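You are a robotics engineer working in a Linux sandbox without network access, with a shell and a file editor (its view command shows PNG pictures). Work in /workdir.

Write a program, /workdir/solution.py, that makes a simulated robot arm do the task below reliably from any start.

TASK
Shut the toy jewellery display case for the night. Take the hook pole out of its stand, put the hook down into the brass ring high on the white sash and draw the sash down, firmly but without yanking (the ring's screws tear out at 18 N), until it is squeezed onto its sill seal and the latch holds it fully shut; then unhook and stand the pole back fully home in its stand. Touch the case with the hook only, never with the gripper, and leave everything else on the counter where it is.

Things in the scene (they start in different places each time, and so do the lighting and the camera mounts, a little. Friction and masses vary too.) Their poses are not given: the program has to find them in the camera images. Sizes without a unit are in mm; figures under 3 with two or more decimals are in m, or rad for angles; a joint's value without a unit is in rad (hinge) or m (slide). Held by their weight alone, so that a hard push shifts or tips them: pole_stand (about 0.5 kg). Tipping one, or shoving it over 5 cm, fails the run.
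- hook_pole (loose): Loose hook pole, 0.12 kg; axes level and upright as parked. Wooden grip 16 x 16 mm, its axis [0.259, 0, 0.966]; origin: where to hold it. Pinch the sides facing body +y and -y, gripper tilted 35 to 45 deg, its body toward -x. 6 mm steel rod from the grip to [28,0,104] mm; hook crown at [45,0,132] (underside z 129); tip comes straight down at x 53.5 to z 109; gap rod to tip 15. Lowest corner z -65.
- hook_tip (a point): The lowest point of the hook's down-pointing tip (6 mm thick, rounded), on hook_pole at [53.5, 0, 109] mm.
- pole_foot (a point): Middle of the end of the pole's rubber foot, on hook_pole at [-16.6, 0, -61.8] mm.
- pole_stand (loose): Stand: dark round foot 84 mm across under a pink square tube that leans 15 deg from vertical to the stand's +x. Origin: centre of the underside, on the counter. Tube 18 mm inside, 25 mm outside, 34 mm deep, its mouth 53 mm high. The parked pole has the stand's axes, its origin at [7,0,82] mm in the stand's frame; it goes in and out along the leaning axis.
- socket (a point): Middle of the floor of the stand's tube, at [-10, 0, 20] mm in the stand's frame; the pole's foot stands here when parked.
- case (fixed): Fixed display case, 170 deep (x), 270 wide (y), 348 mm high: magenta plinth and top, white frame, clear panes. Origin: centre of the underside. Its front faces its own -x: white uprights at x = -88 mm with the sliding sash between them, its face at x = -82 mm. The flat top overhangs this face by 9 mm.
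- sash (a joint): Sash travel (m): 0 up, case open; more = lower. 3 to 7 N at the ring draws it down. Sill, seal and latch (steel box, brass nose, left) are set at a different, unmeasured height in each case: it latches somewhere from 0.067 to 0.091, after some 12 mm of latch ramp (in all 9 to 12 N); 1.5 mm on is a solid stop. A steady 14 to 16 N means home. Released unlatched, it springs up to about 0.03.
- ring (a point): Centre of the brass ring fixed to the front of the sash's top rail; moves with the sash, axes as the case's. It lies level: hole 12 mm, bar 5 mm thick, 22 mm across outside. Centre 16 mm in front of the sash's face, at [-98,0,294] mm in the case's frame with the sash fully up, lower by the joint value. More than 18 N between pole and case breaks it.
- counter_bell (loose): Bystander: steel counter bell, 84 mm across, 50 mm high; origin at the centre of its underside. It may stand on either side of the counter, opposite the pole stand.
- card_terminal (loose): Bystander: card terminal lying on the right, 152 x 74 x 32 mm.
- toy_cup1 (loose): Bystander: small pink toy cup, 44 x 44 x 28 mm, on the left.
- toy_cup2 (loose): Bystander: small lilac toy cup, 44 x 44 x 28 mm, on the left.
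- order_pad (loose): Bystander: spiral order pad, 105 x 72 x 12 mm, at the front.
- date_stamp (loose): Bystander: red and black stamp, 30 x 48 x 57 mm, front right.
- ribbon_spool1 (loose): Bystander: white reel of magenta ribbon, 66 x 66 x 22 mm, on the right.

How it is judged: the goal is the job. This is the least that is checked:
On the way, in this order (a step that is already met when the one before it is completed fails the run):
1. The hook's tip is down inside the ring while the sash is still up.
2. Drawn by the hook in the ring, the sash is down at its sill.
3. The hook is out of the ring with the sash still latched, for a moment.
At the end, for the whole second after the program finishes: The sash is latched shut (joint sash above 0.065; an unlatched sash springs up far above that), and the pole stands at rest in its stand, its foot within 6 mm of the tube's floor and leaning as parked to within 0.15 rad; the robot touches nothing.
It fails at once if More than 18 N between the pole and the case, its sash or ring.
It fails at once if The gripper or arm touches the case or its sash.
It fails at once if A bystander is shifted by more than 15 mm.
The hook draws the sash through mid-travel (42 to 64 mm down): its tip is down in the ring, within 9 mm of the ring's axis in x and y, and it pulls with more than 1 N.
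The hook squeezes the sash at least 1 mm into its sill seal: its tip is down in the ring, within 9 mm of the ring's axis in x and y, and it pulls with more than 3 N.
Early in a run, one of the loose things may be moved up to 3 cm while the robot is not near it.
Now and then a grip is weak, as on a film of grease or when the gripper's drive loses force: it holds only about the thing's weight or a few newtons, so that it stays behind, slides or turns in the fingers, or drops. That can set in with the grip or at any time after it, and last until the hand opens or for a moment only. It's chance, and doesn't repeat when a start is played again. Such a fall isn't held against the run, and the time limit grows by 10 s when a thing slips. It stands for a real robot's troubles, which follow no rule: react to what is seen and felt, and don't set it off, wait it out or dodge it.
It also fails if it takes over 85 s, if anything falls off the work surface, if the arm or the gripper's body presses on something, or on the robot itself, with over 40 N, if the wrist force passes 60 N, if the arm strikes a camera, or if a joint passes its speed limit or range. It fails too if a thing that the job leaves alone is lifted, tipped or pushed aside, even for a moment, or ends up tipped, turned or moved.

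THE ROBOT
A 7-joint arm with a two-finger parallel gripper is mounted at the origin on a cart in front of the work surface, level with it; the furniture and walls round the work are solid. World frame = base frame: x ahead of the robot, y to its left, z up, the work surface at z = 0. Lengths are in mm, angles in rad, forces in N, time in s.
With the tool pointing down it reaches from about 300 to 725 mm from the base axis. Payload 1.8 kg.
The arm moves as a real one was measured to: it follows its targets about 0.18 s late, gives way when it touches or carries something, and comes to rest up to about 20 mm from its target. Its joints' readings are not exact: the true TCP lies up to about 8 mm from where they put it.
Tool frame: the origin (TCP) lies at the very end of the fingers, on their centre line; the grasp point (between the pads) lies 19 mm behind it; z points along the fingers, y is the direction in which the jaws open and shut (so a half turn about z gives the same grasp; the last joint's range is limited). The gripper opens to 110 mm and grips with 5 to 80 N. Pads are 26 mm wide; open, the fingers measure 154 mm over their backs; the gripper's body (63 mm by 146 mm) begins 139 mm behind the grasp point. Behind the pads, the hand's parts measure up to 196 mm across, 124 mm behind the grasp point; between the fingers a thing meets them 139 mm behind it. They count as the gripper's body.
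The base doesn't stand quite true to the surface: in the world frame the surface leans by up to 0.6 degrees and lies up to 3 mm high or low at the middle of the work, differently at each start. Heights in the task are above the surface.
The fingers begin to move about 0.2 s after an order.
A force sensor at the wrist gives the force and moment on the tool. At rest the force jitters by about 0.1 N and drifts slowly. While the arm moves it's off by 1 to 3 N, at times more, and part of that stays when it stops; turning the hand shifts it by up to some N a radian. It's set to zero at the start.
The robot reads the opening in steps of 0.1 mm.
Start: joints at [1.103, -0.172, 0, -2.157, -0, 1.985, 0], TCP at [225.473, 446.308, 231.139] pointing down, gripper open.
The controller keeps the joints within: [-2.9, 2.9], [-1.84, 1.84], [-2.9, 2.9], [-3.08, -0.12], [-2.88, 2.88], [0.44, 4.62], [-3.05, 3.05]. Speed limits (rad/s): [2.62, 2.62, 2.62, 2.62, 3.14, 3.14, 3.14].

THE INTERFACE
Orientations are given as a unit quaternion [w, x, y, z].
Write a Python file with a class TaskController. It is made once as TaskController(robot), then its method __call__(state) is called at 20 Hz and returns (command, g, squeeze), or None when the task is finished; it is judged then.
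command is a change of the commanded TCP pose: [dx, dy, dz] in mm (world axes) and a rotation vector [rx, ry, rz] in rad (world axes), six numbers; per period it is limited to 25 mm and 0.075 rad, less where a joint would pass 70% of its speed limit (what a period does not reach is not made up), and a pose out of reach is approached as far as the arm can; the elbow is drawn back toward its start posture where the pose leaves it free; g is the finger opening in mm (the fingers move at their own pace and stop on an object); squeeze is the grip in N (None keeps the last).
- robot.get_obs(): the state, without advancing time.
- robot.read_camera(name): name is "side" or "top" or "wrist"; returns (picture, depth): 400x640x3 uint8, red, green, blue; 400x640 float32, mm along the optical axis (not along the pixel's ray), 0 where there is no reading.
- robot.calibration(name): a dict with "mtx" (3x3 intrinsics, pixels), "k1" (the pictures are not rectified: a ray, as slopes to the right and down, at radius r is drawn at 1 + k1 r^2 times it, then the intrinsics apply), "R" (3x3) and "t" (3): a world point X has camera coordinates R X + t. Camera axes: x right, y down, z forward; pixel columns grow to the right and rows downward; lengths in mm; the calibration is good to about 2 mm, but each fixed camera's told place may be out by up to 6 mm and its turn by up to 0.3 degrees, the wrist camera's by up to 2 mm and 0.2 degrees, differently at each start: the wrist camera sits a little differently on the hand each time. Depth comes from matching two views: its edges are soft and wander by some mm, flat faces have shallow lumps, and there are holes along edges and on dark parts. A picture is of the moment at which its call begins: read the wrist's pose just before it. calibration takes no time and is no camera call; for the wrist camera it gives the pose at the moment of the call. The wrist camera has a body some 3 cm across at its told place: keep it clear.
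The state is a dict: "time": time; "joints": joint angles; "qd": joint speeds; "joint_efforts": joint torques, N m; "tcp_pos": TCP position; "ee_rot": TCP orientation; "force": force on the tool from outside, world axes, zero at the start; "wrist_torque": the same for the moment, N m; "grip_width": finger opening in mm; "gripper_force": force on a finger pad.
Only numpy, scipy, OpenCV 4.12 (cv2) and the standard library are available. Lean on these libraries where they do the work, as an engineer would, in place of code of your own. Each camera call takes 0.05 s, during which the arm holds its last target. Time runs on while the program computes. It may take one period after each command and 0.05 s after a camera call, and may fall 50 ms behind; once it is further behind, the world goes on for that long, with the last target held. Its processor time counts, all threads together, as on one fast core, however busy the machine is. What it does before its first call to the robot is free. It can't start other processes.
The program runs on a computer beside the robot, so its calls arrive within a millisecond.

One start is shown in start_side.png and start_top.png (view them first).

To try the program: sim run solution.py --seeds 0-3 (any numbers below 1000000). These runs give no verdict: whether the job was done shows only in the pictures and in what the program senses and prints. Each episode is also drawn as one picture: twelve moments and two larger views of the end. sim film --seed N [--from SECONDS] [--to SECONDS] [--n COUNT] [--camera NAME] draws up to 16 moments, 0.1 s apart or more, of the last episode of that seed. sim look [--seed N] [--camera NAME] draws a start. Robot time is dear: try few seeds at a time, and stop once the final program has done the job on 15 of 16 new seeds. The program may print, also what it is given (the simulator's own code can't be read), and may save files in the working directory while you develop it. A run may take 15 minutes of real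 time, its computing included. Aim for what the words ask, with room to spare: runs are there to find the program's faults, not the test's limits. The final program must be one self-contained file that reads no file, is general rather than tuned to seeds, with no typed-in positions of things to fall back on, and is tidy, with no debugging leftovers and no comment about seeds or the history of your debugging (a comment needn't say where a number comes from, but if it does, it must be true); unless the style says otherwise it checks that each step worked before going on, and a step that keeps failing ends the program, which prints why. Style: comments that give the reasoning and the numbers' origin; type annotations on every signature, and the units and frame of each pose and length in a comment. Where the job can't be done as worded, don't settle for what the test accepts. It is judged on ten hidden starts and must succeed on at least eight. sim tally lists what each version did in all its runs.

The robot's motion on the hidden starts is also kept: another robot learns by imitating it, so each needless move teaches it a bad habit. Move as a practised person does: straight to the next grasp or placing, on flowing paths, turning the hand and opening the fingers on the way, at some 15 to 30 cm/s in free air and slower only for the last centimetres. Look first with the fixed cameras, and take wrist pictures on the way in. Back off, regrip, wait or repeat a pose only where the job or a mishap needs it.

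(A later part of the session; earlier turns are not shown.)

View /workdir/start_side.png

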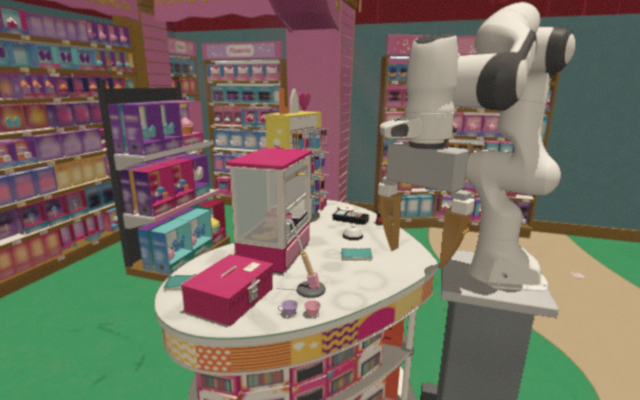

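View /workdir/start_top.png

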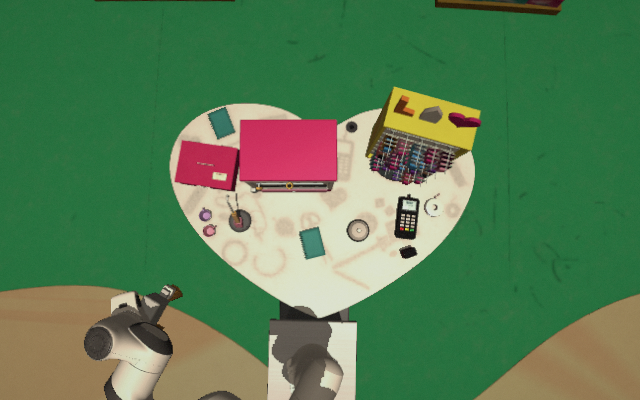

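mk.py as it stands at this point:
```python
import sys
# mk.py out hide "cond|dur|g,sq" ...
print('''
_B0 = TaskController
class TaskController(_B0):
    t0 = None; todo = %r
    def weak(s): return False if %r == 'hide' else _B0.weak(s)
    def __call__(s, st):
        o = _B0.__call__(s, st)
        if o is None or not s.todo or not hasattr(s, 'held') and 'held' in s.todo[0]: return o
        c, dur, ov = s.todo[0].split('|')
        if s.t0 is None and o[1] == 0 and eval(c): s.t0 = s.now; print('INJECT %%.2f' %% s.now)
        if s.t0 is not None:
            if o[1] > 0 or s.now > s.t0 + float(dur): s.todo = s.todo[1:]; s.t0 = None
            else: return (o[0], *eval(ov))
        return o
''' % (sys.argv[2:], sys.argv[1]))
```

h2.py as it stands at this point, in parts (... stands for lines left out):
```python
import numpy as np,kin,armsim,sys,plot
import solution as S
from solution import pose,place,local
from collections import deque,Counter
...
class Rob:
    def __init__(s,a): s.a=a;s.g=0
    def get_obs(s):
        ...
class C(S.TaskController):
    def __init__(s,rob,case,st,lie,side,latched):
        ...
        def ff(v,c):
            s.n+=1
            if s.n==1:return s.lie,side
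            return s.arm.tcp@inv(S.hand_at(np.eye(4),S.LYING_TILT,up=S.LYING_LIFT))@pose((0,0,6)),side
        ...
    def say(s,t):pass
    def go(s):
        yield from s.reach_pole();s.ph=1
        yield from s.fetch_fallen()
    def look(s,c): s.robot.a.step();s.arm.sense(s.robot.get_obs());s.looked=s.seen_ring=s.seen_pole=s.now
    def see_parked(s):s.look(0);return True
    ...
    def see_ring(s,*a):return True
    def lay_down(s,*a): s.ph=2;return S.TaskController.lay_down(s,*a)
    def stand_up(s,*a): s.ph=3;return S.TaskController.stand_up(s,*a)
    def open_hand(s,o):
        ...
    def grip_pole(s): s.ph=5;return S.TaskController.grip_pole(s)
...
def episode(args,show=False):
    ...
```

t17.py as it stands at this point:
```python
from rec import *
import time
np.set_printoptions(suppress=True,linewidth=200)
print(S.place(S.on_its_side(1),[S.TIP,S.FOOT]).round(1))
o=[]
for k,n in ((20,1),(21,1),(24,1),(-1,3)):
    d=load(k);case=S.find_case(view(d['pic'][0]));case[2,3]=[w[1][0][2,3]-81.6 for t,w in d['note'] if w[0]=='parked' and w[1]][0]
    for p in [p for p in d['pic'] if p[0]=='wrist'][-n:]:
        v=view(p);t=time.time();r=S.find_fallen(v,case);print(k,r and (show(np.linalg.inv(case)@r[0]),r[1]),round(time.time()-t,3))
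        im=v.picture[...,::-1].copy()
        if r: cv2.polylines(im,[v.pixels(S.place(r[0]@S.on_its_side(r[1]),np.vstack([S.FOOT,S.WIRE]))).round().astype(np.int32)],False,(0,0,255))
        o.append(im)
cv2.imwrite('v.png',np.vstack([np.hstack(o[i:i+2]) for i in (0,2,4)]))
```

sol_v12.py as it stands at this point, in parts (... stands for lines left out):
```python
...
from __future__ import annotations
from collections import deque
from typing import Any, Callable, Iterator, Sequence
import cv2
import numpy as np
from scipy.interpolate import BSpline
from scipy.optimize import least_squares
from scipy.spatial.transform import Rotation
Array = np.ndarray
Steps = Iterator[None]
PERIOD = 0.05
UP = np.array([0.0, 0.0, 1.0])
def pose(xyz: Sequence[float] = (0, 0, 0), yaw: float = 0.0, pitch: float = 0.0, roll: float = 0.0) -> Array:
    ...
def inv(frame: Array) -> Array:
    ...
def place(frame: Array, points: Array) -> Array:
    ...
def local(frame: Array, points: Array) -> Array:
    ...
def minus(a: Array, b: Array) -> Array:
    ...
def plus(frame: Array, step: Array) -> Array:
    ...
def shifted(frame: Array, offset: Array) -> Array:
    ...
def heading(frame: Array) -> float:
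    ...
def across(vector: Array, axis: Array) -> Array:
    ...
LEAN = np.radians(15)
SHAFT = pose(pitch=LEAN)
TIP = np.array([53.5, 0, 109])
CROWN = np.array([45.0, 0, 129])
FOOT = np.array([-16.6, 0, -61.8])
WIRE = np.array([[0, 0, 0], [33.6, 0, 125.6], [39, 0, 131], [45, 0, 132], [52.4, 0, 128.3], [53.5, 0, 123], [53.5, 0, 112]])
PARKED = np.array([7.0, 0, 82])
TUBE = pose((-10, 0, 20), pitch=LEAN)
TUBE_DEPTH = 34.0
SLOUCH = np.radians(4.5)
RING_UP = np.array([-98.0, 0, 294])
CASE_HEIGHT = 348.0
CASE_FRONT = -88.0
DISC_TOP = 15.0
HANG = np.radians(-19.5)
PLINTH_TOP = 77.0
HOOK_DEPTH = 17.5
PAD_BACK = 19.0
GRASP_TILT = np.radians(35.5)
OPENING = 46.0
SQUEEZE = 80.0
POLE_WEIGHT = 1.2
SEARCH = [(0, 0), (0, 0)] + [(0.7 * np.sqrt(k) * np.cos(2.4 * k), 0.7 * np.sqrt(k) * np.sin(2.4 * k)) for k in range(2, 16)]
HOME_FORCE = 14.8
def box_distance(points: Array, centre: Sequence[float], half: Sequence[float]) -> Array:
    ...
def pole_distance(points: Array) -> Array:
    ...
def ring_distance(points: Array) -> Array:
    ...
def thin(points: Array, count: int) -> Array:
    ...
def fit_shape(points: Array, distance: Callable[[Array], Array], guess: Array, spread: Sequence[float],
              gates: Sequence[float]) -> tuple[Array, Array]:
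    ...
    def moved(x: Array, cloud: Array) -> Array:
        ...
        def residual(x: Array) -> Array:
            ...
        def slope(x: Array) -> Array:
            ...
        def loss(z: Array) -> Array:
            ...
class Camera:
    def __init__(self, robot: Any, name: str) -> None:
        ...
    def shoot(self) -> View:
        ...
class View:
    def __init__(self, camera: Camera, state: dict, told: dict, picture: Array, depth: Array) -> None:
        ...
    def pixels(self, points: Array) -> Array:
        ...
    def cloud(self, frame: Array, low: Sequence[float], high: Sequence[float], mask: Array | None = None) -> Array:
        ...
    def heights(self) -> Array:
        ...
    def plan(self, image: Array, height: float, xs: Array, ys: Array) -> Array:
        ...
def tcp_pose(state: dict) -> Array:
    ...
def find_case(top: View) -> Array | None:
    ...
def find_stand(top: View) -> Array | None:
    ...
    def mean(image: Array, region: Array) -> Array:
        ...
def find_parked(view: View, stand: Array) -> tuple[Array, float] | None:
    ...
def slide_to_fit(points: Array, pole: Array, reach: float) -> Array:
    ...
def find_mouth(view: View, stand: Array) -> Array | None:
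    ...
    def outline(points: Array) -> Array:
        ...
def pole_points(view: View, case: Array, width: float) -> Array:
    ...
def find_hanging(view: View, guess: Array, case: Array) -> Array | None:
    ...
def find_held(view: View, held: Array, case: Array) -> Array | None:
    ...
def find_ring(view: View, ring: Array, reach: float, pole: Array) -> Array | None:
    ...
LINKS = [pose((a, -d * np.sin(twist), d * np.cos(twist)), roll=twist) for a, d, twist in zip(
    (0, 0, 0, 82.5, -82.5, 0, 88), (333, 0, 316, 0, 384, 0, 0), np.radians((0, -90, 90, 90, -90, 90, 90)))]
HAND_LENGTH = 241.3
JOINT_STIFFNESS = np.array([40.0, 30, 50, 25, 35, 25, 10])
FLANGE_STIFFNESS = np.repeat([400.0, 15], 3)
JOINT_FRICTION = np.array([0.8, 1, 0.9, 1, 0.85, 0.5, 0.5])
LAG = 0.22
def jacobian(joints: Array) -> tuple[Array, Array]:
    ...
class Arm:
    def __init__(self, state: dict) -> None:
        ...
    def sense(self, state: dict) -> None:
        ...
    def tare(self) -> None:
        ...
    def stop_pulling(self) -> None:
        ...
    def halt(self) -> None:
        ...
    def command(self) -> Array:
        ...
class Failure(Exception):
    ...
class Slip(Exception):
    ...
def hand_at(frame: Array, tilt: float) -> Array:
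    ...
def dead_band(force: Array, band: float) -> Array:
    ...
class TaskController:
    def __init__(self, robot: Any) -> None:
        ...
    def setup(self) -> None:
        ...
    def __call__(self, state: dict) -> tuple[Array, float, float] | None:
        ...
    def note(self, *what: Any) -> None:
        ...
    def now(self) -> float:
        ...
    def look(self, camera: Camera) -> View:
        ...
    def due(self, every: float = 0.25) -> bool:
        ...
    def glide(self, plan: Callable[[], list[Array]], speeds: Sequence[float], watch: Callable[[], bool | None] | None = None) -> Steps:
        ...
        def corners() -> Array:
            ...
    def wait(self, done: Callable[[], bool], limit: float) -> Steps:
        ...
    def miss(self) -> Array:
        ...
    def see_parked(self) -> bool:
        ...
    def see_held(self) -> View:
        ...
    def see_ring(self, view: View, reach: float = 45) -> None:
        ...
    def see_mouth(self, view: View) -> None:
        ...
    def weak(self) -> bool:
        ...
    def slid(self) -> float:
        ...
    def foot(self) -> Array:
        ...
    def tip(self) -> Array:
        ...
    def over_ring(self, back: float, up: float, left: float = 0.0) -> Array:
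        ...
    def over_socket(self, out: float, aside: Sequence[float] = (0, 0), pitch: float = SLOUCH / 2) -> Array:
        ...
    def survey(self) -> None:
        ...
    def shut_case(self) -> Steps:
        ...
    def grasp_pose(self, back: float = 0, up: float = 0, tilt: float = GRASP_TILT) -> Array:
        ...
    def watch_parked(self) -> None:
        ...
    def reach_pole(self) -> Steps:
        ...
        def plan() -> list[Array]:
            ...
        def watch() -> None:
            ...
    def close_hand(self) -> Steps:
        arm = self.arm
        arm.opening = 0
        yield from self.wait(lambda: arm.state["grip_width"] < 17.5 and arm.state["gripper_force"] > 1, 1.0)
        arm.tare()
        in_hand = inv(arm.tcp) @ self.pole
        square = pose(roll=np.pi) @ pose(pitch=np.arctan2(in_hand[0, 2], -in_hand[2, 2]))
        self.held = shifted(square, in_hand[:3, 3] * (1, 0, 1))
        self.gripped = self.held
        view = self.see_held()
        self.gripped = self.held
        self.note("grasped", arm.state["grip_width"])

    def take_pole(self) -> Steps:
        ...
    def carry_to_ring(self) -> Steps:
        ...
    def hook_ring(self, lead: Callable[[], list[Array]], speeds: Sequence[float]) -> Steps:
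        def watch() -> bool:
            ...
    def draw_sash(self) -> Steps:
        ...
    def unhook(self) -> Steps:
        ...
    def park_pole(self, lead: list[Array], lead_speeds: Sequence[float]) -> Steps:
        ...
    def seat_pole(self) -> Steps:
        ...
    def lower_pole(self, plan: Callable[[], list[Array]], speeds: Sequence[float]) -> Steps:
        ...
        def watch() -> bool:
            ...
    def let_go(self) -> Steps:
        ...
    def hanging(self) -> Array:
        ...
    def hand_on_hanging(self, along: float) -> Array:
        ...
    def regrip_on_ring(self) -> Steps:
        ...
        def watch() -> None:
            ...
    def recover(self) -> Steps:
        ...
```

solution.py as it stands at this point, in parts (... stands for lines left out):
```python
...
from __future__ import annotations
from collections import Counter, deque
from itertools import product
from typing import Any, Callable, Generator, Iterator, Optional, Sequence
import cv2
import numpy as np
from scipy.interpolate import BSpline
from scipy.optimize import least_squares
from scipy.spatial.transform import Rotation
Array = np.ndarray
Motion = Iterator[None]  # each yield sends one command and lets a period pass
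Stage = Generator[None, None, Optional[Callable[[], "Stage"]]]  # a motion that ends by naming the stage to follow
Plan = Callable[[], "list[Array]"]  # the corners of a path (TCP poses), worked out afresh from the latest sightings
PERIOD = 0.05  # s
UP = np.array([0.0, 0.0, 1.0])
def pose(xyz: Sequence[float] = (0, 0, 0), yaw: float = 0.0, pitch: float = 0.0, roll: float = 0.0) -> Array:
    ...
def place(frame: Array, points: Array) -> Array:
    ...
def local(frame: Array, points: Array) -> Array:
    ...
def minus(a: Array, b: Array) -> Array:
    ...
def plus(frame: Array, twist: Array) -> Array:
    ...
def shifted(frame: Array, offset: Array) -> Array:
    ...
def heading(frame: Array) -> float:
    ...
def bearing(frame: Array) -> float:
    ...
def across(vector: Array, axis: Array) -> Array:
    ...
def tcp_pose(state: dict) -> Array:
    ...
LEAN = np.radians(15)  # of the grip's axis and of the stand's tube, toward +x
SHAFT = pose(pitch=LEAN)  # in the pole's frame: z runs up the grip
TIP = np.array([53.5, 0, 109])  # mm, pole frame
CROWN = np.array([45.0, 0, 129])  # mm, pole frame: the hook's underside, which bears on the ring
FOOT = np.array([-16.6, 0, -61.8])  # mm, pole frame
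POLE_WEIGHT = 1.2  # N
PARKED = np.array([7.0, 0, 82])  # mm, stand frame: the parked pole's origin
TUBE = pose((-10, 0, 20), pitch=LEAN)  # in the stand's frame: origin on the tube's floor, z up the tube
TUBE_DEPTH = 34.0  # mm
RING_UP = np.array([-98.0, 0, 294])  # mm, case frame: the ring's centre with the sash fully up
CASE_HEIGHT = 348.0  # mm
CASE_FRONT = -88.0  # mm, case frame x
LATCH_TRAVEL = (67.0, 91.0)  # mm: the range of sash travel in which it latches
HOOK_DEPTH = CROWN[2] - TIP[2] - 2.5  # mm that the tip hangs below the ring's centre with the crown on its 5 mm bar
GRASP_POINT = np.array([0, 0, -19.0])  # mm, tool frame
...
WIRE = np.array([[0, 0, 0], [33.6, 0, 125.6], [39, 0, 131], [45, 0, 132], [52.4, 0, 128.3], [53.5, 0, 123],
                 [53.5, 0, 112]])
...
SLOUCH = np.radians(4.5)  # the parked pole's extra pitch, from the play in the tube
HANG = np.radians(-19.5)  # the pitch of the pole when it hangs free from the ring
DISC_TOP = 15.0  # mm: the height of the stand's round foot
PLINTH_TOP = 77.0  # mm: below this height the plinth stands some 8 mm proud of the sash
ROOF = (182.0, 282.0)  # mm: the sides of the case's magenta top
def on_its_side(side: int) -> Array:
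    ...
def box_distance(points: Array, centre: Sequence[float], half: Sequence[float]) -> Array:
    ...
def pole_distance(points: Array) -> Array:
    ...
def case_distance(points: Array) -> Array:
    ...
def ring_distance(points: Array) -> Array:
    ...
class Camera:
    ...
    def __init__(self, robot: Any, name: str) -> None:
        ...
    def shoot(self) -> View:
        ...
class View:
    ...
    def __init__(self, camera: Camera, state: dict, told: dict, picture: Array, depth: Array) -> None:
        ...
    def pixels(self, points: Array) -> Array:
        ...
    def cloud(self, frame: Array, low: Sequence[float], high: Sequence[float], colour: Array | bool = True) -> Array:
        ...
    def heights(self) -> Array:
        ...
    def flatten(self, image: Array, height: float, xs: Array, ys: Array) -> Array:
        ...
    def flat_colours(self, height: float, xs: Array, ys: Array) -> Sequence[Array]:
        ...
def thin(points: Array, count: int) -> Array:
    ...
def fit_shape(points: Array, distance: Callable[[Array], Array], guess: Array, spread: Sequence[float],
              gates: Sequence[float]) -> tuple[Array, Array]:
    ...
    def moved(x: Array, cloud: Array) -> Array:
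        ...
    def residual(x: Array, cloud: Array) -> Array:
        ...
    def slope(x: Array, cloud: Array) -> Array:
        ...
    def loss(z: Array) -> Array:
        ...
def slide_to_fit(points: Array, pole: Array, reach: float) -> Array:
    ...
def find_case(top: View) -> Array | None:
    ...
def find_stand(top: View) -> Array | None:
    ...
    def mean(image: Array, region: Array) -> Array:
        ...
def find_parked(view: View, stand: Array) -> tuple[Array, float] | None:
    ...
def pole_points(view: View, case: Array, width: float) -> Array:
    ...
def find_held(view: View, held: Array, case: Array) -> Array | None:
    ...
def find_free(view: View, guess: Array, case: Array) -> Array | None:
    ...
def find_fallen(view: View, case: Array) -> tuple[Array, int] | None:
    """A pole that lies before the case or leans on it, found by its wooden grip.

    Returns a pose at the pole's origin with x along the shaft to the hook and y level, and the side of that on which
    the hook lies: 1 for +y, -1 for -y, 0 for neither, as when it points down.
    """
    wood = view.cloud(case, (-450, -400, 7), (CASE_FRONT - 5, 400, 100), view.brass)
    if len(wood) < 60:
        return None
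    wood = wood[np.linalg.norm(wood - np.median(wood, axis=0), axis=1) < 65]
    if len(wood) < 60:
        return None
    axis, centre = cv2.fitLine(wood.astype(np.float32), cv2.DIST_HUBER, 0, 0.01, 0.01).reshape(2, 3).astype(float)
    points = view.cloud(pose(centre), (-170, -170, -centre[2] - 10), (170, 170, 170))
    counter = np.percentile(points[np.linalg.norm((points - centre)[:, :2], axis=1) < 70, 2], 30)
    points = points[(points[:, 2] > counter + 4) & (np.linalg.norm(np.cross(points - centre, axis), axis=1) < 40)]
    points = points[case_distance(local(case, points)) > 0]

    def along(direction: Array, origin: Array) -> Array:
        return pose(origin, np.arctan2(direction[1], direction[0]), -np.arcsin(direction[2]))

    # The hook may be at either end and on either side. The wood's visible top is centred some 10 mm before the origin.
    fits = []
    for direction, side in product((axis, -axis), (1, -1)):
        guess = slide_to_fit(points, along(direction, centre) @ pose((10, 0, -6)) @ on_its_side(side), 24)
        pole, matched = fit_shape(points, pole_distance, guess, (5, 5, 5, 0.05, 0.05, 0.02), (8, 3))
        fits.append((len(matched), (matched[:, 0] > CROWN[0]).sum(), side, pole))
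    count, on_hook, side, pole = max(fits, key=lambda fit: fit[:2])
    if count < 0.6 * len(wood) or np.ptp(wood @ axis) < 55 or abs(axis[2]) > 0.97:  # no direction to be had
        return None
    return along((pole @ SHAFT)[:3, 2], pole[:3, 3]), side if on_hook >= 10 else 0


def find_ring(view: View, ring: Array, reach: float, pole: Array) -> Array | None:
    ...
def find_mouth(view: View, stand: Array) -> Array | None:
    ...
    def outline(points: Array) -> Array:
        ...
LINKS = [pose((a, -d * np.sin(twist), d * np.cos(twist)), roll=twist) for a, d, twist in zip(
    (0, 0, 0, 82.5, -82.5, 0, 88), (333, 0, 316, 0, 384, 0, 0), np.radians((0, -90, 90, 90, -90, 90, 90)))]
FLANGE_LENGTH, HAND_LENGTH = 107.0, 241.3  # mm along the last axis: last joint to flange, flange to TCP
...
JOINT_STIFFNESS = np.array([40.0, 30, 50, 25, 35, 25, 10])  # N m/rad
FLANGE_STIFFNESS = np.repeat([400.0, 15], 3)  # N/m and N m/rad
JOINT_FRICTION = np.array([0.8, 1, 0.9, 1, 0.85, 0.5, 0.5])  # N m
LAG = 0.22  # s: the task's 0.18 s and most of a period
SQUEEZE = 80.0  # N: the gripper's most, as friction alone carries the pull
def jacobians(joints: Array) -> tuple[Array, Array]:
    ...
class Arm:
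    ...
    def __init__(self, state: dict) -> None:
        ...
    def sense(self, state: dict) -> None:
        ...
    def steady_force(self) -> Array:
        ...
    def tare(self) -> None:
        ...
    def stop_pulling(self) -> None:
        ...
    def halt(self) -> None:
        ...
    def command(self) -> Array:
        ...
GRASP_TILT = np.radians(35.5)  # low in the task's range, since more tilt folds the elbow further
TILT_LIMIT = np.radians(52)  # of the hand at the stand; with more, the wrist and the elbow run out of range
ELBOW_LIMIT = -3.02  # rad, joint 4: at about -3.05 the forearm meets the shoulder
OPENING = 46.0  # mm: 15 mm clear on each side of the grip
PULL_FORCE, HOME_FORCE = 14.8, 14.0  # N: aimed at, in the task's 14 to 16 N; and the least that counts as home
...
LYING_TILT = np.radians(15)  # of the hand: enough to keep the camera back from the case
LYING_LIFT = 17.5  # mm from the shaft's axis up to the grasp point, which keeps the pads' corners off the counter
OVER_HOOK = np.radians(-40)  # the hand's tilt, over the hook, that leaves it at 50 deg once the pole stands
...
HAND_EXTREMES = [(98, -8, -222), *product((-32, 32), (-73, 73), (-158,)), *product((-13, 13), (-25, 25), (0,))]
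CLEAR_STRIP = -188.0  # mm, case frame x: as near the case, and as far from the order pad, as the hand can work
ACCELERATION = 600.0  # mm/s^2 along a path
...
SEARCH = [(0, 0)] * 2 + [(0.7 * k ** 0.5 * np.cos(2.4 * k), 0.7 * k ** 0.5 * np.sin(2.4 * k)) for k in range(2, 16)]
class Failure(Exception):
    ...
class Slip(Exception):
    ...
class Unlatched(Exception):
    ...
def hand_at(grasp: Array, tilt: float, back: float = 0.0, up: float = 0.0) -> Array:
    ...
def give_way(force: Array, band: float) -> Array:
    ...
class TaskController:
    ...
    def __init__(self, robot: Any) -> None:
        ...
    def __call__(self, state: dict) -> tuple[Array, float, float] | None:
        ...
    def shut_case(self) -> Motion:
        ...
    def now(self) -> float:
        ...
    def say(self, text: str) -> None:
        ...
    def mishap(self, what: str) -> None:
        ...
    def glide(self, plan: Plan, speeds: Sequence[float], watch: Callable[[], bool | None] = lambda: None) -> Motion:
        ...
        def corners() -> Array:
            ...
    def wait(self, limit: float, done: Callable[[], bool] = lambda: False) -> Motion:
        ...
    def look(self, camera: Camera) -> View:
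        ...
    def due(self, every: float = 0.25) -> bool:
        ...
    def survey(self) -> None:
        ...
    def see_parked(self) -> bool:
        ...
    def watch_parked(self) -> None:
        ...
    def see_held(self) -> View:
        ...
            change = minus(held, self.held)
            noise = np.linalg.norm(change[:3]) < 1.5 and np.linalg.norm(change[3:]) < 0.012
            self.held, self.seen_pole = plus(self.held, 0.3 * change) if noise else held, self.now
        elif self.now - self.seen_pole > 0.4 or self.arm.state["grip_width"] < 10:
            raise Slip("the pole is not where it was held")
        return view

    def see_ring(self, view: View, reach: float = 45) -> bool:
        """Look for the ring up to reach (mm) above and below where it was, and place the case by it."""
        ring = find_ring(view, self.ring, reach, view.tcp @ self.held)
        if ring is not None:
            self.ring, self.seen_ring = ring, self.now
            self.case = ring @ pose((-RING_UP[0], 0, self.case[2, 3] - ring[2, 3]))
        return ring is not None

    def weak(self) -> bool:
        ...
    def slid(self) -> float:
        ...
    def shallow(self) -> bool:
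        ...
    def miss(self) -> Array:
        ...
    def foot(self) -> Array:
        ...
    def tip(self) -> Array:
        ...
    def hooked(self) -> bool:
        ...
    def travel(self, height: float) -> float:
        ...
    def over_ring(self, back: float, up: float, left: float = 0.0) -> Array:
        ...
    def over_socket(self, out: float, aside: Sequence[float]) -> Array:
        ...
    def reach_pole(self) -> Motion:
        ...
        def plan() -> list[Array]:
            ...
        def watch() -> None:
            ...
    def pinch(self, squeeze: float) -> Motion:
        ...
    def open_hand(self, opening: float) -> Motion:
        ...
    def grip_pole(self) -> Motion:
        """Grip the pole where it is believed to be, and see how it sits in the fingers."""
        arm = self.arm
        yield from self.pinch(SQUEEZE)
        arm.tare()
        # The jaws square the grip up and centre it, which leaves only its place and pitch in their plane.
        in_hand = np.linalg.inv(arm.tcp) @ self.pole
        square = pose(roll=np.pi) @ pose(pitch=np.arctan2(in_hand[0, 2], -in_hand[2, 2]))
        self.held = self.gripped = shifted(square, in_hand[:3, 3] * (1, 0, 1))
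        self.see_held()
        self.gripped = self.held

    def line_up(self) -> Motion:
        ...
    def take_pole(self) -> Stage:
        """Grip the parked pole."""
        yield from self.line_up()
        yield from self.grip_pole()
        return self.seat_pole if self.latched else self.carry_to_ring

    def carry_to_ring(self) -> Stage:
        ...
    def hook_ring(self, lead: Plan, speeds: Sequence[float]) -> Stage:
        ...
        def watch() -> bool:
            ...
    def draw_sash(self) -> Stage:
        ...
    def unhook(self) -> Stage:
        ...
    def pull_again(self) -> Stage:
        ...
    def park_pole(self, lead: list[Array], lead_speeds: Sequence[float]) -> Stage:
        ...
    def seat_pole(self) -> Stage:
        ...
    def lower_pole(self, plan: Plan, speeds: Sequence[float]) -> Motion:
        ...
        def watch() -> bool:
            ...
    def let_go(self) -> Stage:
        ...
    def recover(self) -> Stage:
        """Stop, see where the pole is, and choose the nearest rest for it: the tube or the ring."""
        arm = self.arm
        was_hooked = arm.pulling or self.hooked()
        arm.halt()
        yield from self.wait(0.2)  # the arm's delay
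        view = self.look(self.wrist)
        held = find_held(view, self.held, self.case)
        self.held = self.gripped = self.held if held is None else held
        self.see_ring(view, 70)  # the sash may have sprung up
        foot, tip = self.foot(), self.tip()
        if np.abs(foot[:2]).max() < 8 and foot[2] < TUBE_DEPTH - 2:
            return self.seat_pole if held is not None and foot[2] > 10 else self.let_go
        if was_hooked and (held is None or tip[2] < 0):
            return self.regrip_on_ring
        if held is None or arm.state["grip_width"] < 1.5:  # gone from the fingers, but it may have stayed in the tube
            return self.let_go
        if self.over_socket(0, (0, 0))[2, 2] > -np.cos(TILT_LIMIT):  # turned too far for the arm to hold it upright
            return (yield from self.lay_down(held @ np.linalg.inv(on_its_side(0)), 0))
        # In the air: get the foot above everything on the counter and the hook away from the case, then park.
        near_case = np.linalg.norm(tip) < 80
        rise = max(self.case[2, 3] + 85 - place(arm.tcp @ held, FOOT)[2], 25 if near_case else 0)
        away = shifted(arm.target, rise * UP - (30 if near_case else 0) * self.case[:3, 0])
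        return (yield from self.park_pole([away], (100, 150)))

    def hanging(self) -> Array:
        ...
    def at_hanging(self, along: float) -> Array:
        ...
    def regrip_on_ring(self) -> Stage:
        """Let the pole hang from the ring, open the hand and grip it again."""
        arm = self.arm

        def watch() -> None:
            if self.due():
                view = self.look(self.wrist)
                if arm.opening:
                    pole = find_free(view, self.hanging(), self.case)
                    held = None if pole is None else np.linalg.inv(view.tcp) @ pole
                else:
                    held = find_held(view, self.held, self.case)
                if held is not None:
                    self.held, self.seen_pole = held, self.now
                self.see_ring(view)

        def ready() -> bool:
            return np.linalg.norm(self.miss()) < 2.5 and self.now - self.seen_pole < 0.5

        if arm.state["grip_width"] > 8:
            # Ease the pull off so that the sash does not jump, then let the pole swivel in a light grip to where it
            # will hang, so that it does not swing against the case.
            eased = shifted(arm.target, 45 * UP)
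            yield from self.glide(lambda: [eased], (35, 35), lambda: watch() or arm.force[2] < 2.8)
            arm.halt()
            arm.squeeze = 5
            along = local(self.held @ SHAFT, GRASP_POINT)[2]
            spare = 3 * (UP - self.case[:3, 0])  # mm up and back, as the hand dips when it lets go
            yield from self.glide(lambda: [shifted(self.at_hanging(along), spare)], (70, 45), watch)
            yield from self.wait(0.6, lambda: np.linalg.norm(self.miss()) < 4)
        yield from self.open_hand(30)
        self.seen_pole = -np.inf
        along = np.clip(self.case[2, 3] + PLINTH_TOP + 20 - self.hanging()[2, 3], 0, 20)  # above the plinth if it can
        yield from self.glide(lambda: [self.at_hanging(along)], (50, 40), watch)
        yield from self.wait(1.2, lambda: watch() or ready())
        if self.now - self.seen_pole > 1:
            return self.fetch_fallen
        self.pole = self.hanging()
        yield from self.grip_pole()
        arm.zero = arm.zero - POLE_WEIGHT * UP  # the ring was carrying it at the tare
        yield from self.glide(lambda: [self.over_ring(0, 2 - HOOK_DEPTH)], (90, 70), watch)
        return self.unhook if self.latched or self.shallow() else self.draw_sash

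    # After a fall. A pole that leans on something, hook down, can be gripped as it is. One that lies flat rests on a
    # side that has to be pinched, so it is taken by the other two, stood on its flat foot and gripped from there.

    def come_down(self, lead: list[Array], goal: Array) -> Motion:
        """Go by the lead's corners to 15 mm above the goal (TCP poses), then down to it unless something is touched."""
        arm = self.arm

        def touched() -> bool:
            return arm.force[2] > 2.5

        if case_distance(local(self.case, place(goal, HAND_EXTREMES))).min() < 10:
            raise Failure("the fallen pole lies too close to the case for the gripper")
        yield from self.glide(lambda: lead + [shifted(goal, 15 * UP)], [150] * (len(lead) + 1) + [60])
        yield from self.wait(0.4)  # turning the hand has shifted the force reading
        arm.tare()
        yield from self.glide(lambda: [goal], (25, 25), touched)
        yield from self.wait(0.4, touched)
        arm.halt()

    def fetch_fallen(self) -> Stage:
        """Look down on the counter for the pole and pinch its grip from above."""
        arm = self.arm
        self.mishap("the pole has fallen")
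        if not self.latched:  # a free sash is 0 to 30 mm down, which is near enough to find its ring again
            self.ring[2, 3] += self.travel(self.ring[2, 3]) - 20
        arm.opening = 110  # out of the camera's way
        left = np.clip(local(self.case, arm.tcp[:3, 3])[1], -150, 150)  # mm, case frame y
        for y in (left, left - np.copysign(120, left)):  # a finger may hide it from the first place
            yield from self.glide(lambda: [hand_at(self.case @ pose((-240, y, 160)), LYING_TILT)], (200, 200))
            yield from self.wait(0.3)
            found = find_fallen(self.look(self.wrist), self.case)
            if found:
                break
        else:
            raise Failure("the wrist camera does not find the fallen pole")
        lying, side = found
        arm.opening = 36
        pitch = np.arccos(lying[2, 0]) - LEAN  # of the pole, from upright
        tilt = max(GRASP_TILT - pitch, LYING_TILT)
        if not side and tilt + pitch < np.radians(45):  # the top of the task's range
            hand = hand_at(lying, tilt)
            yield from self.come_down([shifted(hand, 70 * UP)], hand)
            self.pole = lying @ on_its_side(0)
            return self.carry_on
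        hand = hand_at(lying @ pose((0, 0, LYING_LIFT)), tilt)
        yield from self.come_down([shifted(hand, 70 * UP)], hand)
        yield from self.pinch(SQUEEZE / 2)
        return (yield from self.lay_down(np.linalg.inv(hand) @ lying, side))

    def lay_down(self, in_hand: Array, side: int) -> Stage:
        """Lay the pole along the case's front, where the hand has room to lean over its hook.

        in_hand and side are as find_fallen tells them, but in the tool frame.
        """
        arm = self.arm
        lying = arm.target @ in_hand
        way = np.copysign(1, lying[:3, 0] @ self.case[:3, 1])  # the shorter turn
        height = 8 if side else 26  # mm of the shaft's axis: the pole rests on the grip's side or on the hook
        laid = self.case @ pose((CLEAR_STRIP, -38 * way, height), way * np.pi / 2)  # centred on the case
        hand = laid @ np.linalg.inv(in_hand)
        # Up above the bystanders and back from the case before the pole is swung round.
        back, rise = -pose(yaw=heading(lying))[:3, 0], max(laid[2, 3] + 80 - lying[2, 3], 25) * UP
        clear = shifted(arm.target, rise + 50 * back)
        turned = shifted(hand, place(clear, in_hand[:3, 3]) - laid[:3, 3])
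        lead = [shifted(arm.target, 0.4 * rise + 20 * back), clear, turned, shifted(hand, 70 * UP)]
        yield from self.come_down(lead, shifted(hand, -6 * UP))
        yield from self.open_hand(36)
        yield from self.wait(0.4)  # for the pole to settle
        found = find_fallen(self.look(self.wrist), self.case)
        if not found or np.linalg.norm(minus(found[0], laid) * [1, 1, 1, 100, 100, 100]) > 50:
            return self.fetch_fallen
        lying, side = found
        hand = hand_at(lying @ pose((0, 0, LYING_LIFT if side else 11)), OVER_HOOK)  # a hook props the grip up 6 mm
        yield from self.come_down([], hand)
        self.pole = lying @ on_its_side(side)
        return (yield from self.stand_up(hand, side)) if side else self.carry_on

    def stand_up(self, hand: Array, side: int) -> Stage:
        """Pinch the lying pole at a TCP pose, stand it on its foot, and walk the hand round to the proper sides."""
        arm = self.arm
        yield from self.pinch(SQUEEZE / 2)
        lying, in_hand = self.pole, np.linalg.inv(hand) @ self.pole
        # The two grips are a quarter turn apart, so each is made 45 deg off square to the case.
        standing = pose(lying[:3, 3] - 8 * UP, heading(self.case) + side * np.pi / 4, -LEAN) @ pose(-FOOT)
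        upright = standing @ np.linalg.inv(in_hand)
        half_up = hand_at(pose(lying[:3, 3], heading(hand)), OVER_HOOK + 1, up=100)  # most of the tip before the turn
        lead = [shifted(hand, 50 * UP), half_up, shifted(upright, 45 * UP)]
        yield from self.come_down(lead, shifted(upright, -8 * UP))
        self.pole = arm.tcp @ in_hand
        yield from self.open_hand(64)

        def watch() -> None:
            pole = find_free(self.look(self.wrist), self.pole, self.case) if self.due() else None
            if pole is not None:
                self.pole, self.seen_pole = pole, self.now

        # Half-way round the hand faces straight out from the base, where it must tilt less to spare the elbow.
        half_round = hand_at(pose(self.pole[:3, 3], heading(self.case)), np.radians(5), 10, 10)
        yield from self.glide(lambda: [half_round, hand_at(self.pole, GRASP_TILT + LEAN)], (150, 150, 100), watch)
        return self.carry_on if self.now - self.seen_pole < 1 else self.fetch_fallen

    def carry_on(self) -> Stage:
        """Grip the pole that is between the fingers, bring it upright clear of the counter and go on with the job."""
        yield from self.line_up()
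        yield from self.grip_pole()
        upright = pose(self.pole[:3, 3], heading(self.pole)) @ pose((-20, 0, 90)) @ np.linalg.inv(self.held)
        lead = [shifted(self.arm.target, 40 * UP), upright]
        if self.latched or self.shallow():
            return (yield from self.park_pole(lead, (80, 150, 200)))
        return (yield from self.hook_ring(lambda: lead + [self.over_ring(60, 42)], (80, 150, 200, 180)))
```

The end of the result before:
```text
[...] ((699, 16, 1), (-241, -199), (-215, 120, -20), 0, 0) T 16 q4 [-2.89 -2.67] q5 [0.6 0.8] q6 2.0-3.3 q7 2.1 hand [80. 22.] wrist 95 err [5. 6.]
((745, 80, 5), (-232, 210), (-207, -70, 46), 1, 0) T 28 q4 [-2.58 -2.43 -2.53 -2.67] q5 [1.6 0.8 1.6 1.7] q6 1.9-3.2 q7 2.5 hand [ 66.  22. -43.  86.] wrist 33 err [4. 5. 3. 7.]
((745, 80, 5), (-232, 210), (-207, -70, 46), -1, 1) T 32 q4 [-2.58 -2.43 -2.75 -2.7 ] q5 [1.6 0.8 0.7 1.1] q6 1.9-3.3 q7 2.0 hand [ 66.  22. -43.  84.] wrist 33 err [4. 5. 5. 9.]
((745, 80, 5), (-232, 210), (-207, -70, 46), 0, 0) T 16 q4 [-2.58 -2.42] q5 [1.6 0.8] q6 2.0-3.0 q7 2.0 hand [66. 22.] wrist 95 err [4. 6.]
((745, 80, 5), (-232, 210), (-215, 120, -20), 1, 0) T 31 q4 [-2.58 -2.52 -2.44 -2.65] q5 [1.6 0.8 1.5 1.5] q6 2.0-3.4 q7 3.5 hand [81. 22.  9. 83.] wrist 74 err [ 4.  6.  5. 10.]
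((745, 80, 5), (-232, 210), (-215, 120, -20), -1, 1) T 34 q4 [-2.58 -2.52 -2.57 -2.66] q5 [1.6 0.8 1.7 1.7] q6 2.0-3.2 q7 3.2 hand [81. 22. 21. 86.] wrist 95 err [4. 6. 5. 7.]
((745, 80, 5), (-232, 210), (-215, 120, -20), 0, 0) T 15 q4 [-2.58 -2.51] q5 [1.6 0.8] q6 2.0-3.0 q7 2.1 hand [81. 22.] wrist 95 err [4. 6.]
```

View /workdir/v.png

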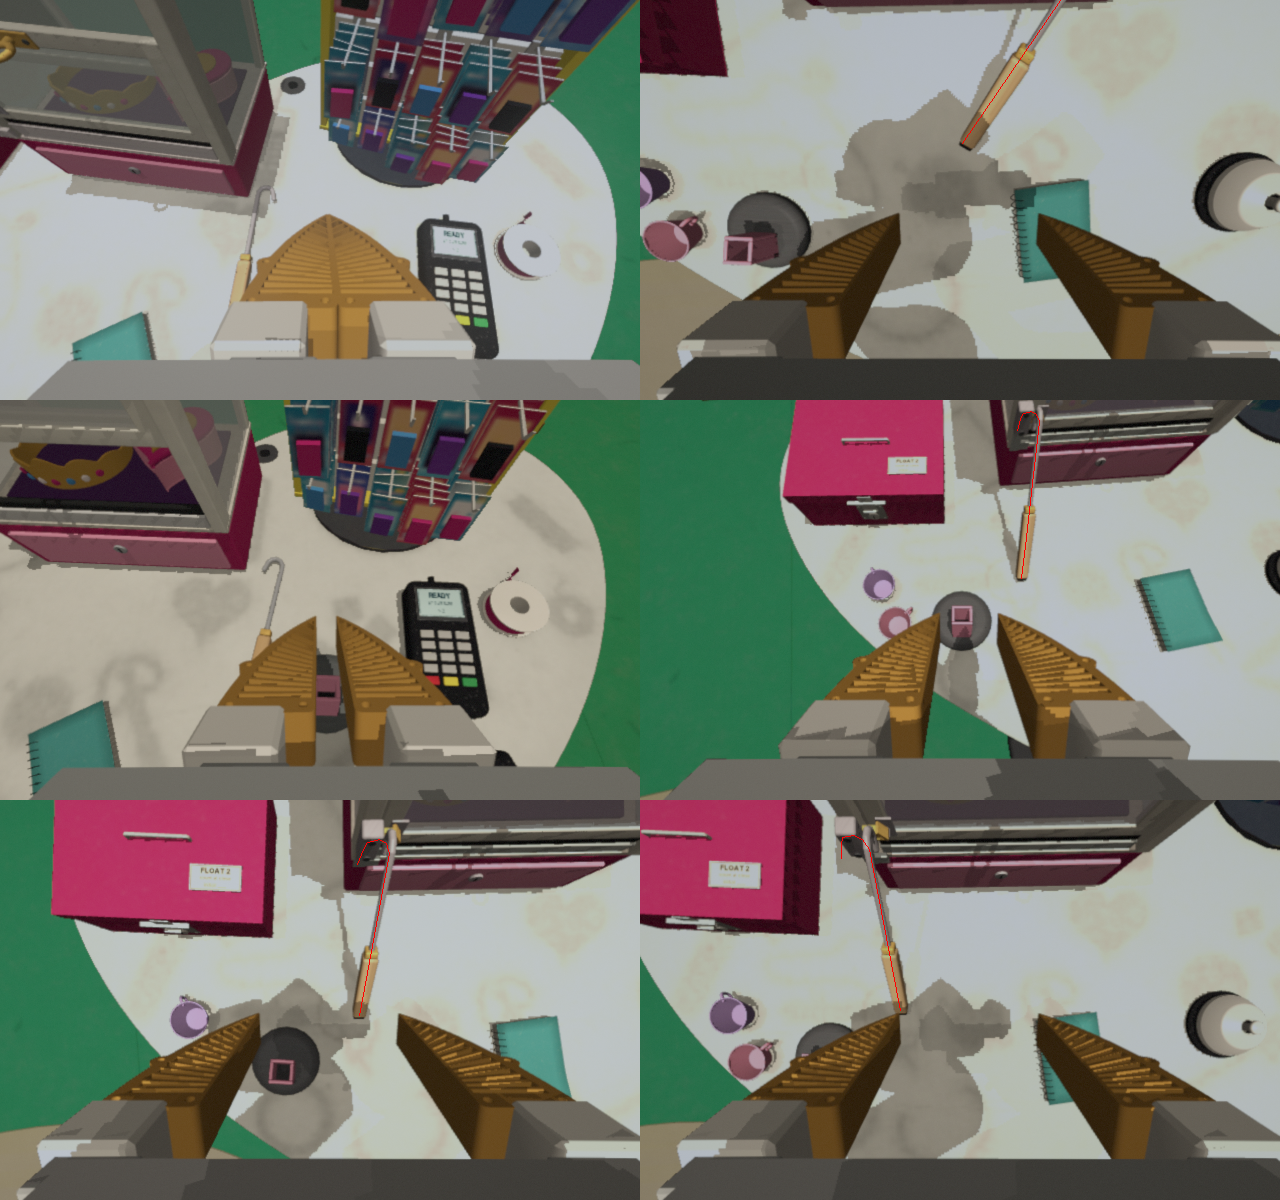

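```bash
cd /workdir && python - <<'EOF'
s=open('solution.py').read()
def rep(a,b):
    global s
    assert s.count(a)==1,a
    s=s.replace(a,b)
rep("""        fits.append((len(matched), (matched[:, 0] > CROWN[0]).sum(), side, pole))
    count, on_hook, side, pole = max(fits, key=lambda fit: fit[:2])
""","""        # Clutter may match a part of the hook, but hardly every corner of it.
        whole = (np.linalg.norm(matched[:, None] - WIRE[1:], axis=2) < 5).any(axis=0).all()
        fits.append((len(matched), side if whole else 0, pole))
    count, side, pole = max(fits, key=lambda fit: fit[0])
""")
rep("pole[:3, 3]), side if on_hook >= 10 else 0","pole[:3, 3]), side")
rep('''    def come_down(self, lead: list[Array], goal: Array) -> Motion:
        """Go by the lead's corners to 15 mm above the goal (TCP poses), then down to it unless something is touched."""
''','''    def come_down(self, lead: list[Array], goal: Array, feel: float = 15) -> Motion:
        """Go by the lead's corners to feel (mm) above the goal (TCP poses), then down to it or to the first touch."""
''')
rep("lead + [shifted(goal, 15 * UP)]","lead + [shifted(goal, feel * UP)]")
rep("self.lay_down(held @ np.linalg.inv(on_its_side(0)), 0)","self.lay_down(held @ np.linalg.inv(on_its_side(0)))")
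rep("self.lay_down(np.linalg.inv(hand) @ lying, side)","self.lay_down(np.linalg.inv(hand) @ lying)")
rep("def lay_down(self, in_hand: Array, side: int)","def lay_down(self, in_hand: Array)")
rep("in_hand and side are as find_fallen tells them, but in the tool frame.","in_hand is its pose as find_fallen tells it, but in the tool frame.")
rep("""        height = 8 if side else 26  # mm of the shaft's axis: the pole rests on the grip's side or on the hook
        laid = self.case @ pose((CLEAR_STRIP, -38 * way, height), way * np.pi / 2)  # centred on the case
""","""        laid = self.case @ pose((CLEAR_STRIP, -38 * way, 8), way * np.pi / 2)  # centred on the case, axis 8 mm high
""")
rep("yield from self.come_down(lead, shifted(hand, -6 * UP))","yield from self.come_down(lead, shifted(hand, -6 * UP), 32)  # a hook that points down lands 18 mm early")
rep("""        self.pole = lying @ on_its_side(side)
        return (yield from self.stand_up(hand, side)) if side else self.carry_on

    def stand_up(self, hand: Array, side: int) -> Stage:
        \"\"\"Pinch the lying pole at a TCP pose, stand it on its foot, and walk the hand round to the proper sides.\"\"\"
        arm = self.arm
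        yield from self.pinch(SQUEEZE / 2)
        lying, in_hand = self.pole, np.linalg.inv(hand) @ self.pole
""","""        self.pole = lying @ on_its_side(side)
        return (yield from self.stand_up(hand, lying, side)) if side else self.carry_on

    def stand_up(self, hand: Array, lying: Array, side: int) -> Stage:
        \"\"\"Pinch the lying pole, stand it on its foot, and walk the hand round to the proper sides.

        hand is the TCP pose for the pinch; lying and side are as find_fallen tells them.
        \"\"\"
        arm = self.arm
        yield from self.pinch(SQUEEZE / 2)
        in_hand = np.linalg.inv(hand) @ self.pole
""")
rep("half_up = hand_at(pose(lying[:3, 3], heading(hand)), OVER_HOOK + 1, up=100)  # most of the tip before the turn","half_up = hand_at(lying, np.radians(15), up=100)  # the hook rises before it is swung past the case")
open('solution.py','w').write(s)
h=open('h2.py').read()
h=h.replace("        yield from s.fetch_fallen()\n","        nx=yield from s.fetch_fallen()\n        yield from nx()\n").replace("@pose((0,0,6)),side","@pose((0,0,6 if side else 12),pitch=0 if side else -.1),side")
open('h2.py','w').write(h)
EOF
awk 'length>120{print FILENAME": "FNR": "length}' solution.py
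sed 's/np.ptp(wood @ axis) < 55/np.ptp(wood @ axis) < 5/' solution.py > /tmp/solution.py; sed -i 's/((20,1),(21,1),(24,1),(-1,3))/((19,1),(20,1),(21,1),(-1,3))/' t17.py; cp t17.py rec.py /tmp; (cd /tmp; OMP_NUM_THREADS=1 python t17.py); OMP_NUM_THREADS=1 python h2.py
```

```text
[[119.1  23.5  -0. ]
 [-64.   -0.    0. ]]
19 (array([-207.5,  -69.7,    5.5,   46.1,   -0.3,   -0. ]), 1) 0.13
20 (array([-190.3, -159.2,    3.8,    5.8,    0.2,   -0. ]), -1) 0.149
21 (array([-149.8,  -23.3,   39.3,  -32.5,  -37.8,    0. ]), 0) 0.18
-1 (array([-183. ,  122.5,   53.1,   -1. ,  -49.9,    0. ]), 0) 0.147
-1 (array([-183. ,  119.4,   51. ,   -0.4,  -50.2,   -0. ]), 0) 0.16
-1 (array([-184.9,  119.6,   49.8,   -2.7,  -50.1,   -0. ]), 0) 0.123
((699, 16, 1), (-241, -199), (-207, -70, 46), 1, 0) T 30 q4 [-2.89 -2.57 -2.93 -2.87 -2.79] q5 [0.6 0.8 0.8 1.2 0.9] q6 2.0-3.4 q7 2.1 hand [66. 22. 20. 87. 46.] wrist 93 err [ 5.  6.  6. 11.  9.]
((699, 16, 1), (-241, -199), (-207, -70, 46), -1, 1) T 30 q4 [-2.89 -2.57 -2.61 -2.68 -2.6 ] q5 [0.6 0.8 1.5 2.2 2.1] q6 2.0-3.8 q7 2.6 hand [66. 22. 20. 83. 83.] wrist 93 err [5. 6. 6. 8. 9.]
((699, 16, 1), (-241, -199), (-207, -70, 46), 0, 0) T 22 q4 [-2.89 -2.57 -2.75] q5 [0.6 0.8 1.1] q6 2.0-3.3 q7 2.1 hand [66. 22. 21.] wrist 94 err [5. 6. 4.]
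((699, 16, 1), (-241, -199), (-215, 120, -20), 1, 0) T 29 q4 [-2.89 -2.68 -2.6  -2.68 -2.46] q5 [0.6 0.8 1.5 2.2 2.3] q6 2.0-3.8 q7 2.6 hand [80. 22. 20. 83. 47.] wrist 93 err [5. 6. 6. 8. 9.]
((699, 16, 1), (-241, -199), (-215, 120, -20), -1, 1) T 35 q4 [-2.89 -2.68 -2.93 -2.86 -2.92] q5 [0.6 0.8 0.9 0.8 0.6] q6 2.0-3.4 q7 2.1 hand [80. 22. 20. 87. 82.] wrist 93 err [ 5.  6.  6. 15. 13.]
((699, 16, 1), (-241, -199), (-215, 120, -20), 0, 0) T 24 q4 [-2.89 -2.68 -2.82] q5 [0.6 0.8 0.8] q6 2.0-3.3 q7 2.1 hand [80. 22. 21.] wrist 94 err [5. 6. 4.]
((745, 80, 5), (-232, 210), (-207, -70, 46), 1, 0) T 32 q4 [-2.58 -2.43 -2.79 -2.71 -2.64] q5 [1.6 0.8 0.7 0.9 0.9] q6 2.0-3.3 q7 2.0 hand [66. 22. 20. 85. 44.] wrist 93 err [ 4.  5.  6. 10. 10.]
((745, 80, 5), (-232, 210), (-207, -70, 46), -1, 1) T 31 q4 [-2.58 -2.43 -2.48 -2.67 -2.63] q5 [1.6 0.8 1.5 1.5 1. ] q6 2.0-3.3 q7 2.5 hand [66. 22. 20. 85. 81.] wrist 93 err [ 4.  5.  6. 12. 10.]
((745, 80, 5), (-232, 210), (-207, -70, 46), 0, 0) T 24 q4 [-2.58 -2.43 -2.6 ] q5 [1.6 0.8 1. ] q6 2.0-3.0 q7 2.0 hand [66. 22. 21.] wrist 94 err [4. 5. 4.]
((745, 80, 5), (-232, 210), (-215, 120, -20), 1, 0) T 28 q4 [-2.58 -2.52 -2.45 -2.65 -2.65] q5 [1.6 0.8 1.5 1.5 1.2] q6 2.0-3.4 q7 2.5 hand [81. 22. 20. 83. 46.] wrist 93 err [ 4.  6.  6. 11.  7.]
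((745, 80, 5), (-232, 210), (-215, 120, -20), -1, 1) T 34 q4 [-2.58 -2.52 -2.8  -2.72 -2.59] q5 [1.6 0.8 0.8 0.7 0.8] q6 2.0-3.4 q7 2.1 hand [81. 22. 20. 86. 81.] wrist 93 err [ 4.  6.  6. 10.  9.]
((745, 80, 5), (-232, 210), (-215, 120, -20), 0, 0) T 23 q4 [-2.58 -2.52 -2.54] q5 [1.6 0.8 1. ] q6 2.0-3.0 q7 2.1 hand [81. 22. 21.] wrist 94 err [4. 6. 4.]
```

```bash
cd /workdir && python - <<'EOF'
s=open('solution.py').read()
def rep(a,b):
    global s
    assert s.count(a)==1,a
    s=s.replace(a,b)
rep('''        """Grip the pole where it is believed to be, and see how it sits in the fingers."""''','''        """Grip the pole where it is believed to be."""''')
rep('''        self.held = self.gripped = shifted(square, in_hand[:3, 3] * (1, 0, 1))
        self.see_held()
        self.gripped = self.held
''','''        self.held = shifted(square, in_hand[:3, 3] * (1, 0, 1))
''')
rep('''    def see_ring(self''','''    def see_grip(self) -> None:
        """Check a fresh grip; sliding is measured from how the pole sits now."""
        self.see_held()
        self.gripped = self.held

    def see_ring(self''')
rep('''        yield from self.grip_pole()
        return self.seat_pole''','''        yield from self.grip_pole()
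        self.see_grip()
        return self.seat_pole''')
rep('''        yield from self.grip_pole()
        arm.zero''','''        yield from self.grip_pole()
        self.see_grip()
        arm.zero''')
rep('''        upright = pose(self.pole[:3, 3], heading(self.pole)) @ pose((-20, 0, 90)) @ np.linalg.inv(self.held)
        lead = [shifted(self.arm.target, 40 * UP), upright]
        if self.latched or self.shallow():
            return (yield from self.park_pole(lead, (80, 150, 200)))
        return (yield from self.hook_ring(lambda: lead + [self.over_ring(60, 42)], (80, 150, 200, 180)))
''','''        level = pose(self.pole[:3, 3], heading(self.pole))
        lifted = shifted(self.arm.target, level[:3, :3] @ (-15, 0, 40))
        upright = level @ pose((-20, 0, 95)) @ np.linalg.inv(self.held)
        yield from self.glide(lambda: [lifted, upright], (80, 150, 150))
        self.see_grip()  # only now does it show clear of its surroundings
        if self.latched or self.shallow():
            return (yield from self.park_pole([], (200,)))
        return (yield from self.hook_ring(lambda: [self.over_ring(60, 42)], (200, 180)))
''')
open('solution.py','w').write(s)
EOF
python mk.py hide "s.foot()[2]>42 and 'held'|99|15.99,5" > injC.py
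cat solution.py injC.py devtail.py > devA.py; cat solution.py injD.py devtail.py > devB.py
(sim run devA.py --seeds 10 > A.txt 2>&1 &  sleep 2; sim run devB.py --seeds 5 > B.txt 2>&1; wait); cat A.txt B.txt | sed 's/tip \[.*\] F/F/'
```

```text
seed 10: ran (12.27 s, 0.38 s of it while the program computed)
  peaks (forces smoothed over 0.04 s; joint_speed as a share of its limit): {'wrist_N': 3.06, 'joint_speed': 0.46}
  printed:
    /workdir/data/r_1799221684226_3504.pkl
       5.38 grasped F [ 0.6  0.1 -1.4] grasp@ [ 0.  -1.9 -1.1] tcp/case [-204.6 -246.    65.5]
    INJECT 6.38
    7.4 s: the pole is not where it was held
       7.38 recover F [-0.   0.5  1. ] grasp@ [ 0.1 -1.3 -0.2] tcp/case [-189.6 -106.8  195.3]
       7.63 stopped F [0.6 1.6 1.4] grasp@ [ 0.1 -1.3 -0.2] tcp/case [-192.8  -93.4  199.4]
       7.63 open F [0.6 1.6 1.4] grasp@ [ 0.1 -1.3 -0.2] tcp/case [-192.8  -93.4  199.4]
       8.23 fetch F [-0.1  0.7  0.9] grasp@ [ 0.1 -1.3 -0.2] tcp/case [-190.8 -104.8  194.9]
    8.2 s: the pole has fallen
       9.63 fallen None 
       10.91 fallen None 
    10.9 s: giving up: the wrist camera does not find the fallen pole
seed 10 drawn, picture: /workdir/pics/film_33_10.png
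1 run
seed 5: ran (27.6 s, 0.3 s of it while the program computed)
  peaks (forces smoothed over 0.04 s; joint_speed as a share of its limit): {'wrist_N': 12.56, 'joint_speed': 0.4}
  printed:
    /workdir/data/r_1799221687007_3516.pkl
       3.54 grasped F [-0.   0.3 -1.4] grasp@ [ 1.5  0.1 -1.7] tcp/case [-260.2  212.6   64.3]
    3.8 s: the grip went weak in the stand
       3.79 recover F [ 0.7 -0.  -1.9] grasp@ [ 1.6  0.2 -1.7] tcp/case [-260.1  211.8   65.1]
       4.04 stopped F [ 0.2  0.4 -1. ] grasp@ [ 1.7  0.4 -1.8] tcp/case [-258.9  211.8   67.9]
       4.04 open F [ 0.2  0.4 -1. ] grasp@ [ 1.7  0.4 -1.8] tcp/case [-258.9  211.8   67.9]
       4.79 close F [0.4 0.3 0.3] grasp@ [ 1.7  0.4 -1.8] tcp/case [-260.4  212.1   65.9]
       5.19 grasped F [ 0.2  0.3 -0.6] grasp@ [ 0.   0.2 -0.5] tcp/case [-261.7  210.7   65.3]
       7.99 over ring F [0. 0. 0.] grasp@ [ 0.1  0.3 -0.6] tcp/case [-138.3    8.   168. ]
    12.9 s: the sash is home, 83 mm down, under 13.8 N
       13.24 home F [ 0.8 -0.7 10.3] grasp@ [ 0.1  0.3 -0.8] tcp/case [-134.6    6.3   67.9]
       13.24 lower F [ 0.8 -0.7 10.3] grasp@ [ 0.1  0.3 -0.8] tcp/case [-134.6    6.3   67.9]
    INJECT 14.49
    15.1 s: the pole slid in the fingers on the way back
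       15.09 recover F [-0.5  1.6  2. ] grasp@ [-63.2   0.7  57. ] tcp/case [-228.6  137.7  145.1]
       15.34 stopped F [-1.4  1.   0.7] grasp@ [-63.2   0.7  57. ] tcp/case [-234.   152.2  146.1]
       15.34 open F [-1.4  1.   0.7] grasp@ [-63.2   0.7  57. ] tcp/case [-234.   152.2  146.1]
       16.54 fetch F [-0.6 -0.2  2.7] grasp@ [-63.2   0.7  57. ] tcp/case [-252.4  138.7  189.4]
    16.5 s: the pole has fallen
       17.59 fallen [-183.4  122.4   59.6    2.1  -61.9    0. ] 0.0
       17.59 down F [-0.6 -0.2  1.8] grasp@ [-63.2   0.7  57. ] tcp/case [-232.1  141.3  139. ]
       20.30 close F [-0.  -0.   0.3] grasp@ [-63.2   0.7  57. ] tcp/case [-176.3  123.6   41.6]
       21.80 lower F [ 0.5 -0.7 -0.6] grasp@ [1.9 0.3 3.2] tcp/case [-192.9  119.   135.7]
       25.35 stopped F [-1.  -0.8  4.2] grasp@ [1.9 0.4 3.1] tcp/case [-269.8  205.5   67.8]
       25.35 open F [-1.  -0.8  4.2] grasp@ [1.9 0.4 3.1] tcp/case [-269.8  205.5   67.8]
    26.3 s: done: the sash is latched and the pole is in its stand, 0.2 mm from fully home
seed 5 drawn, picture: /workdir/pics/film_34_5.png
1 run
```

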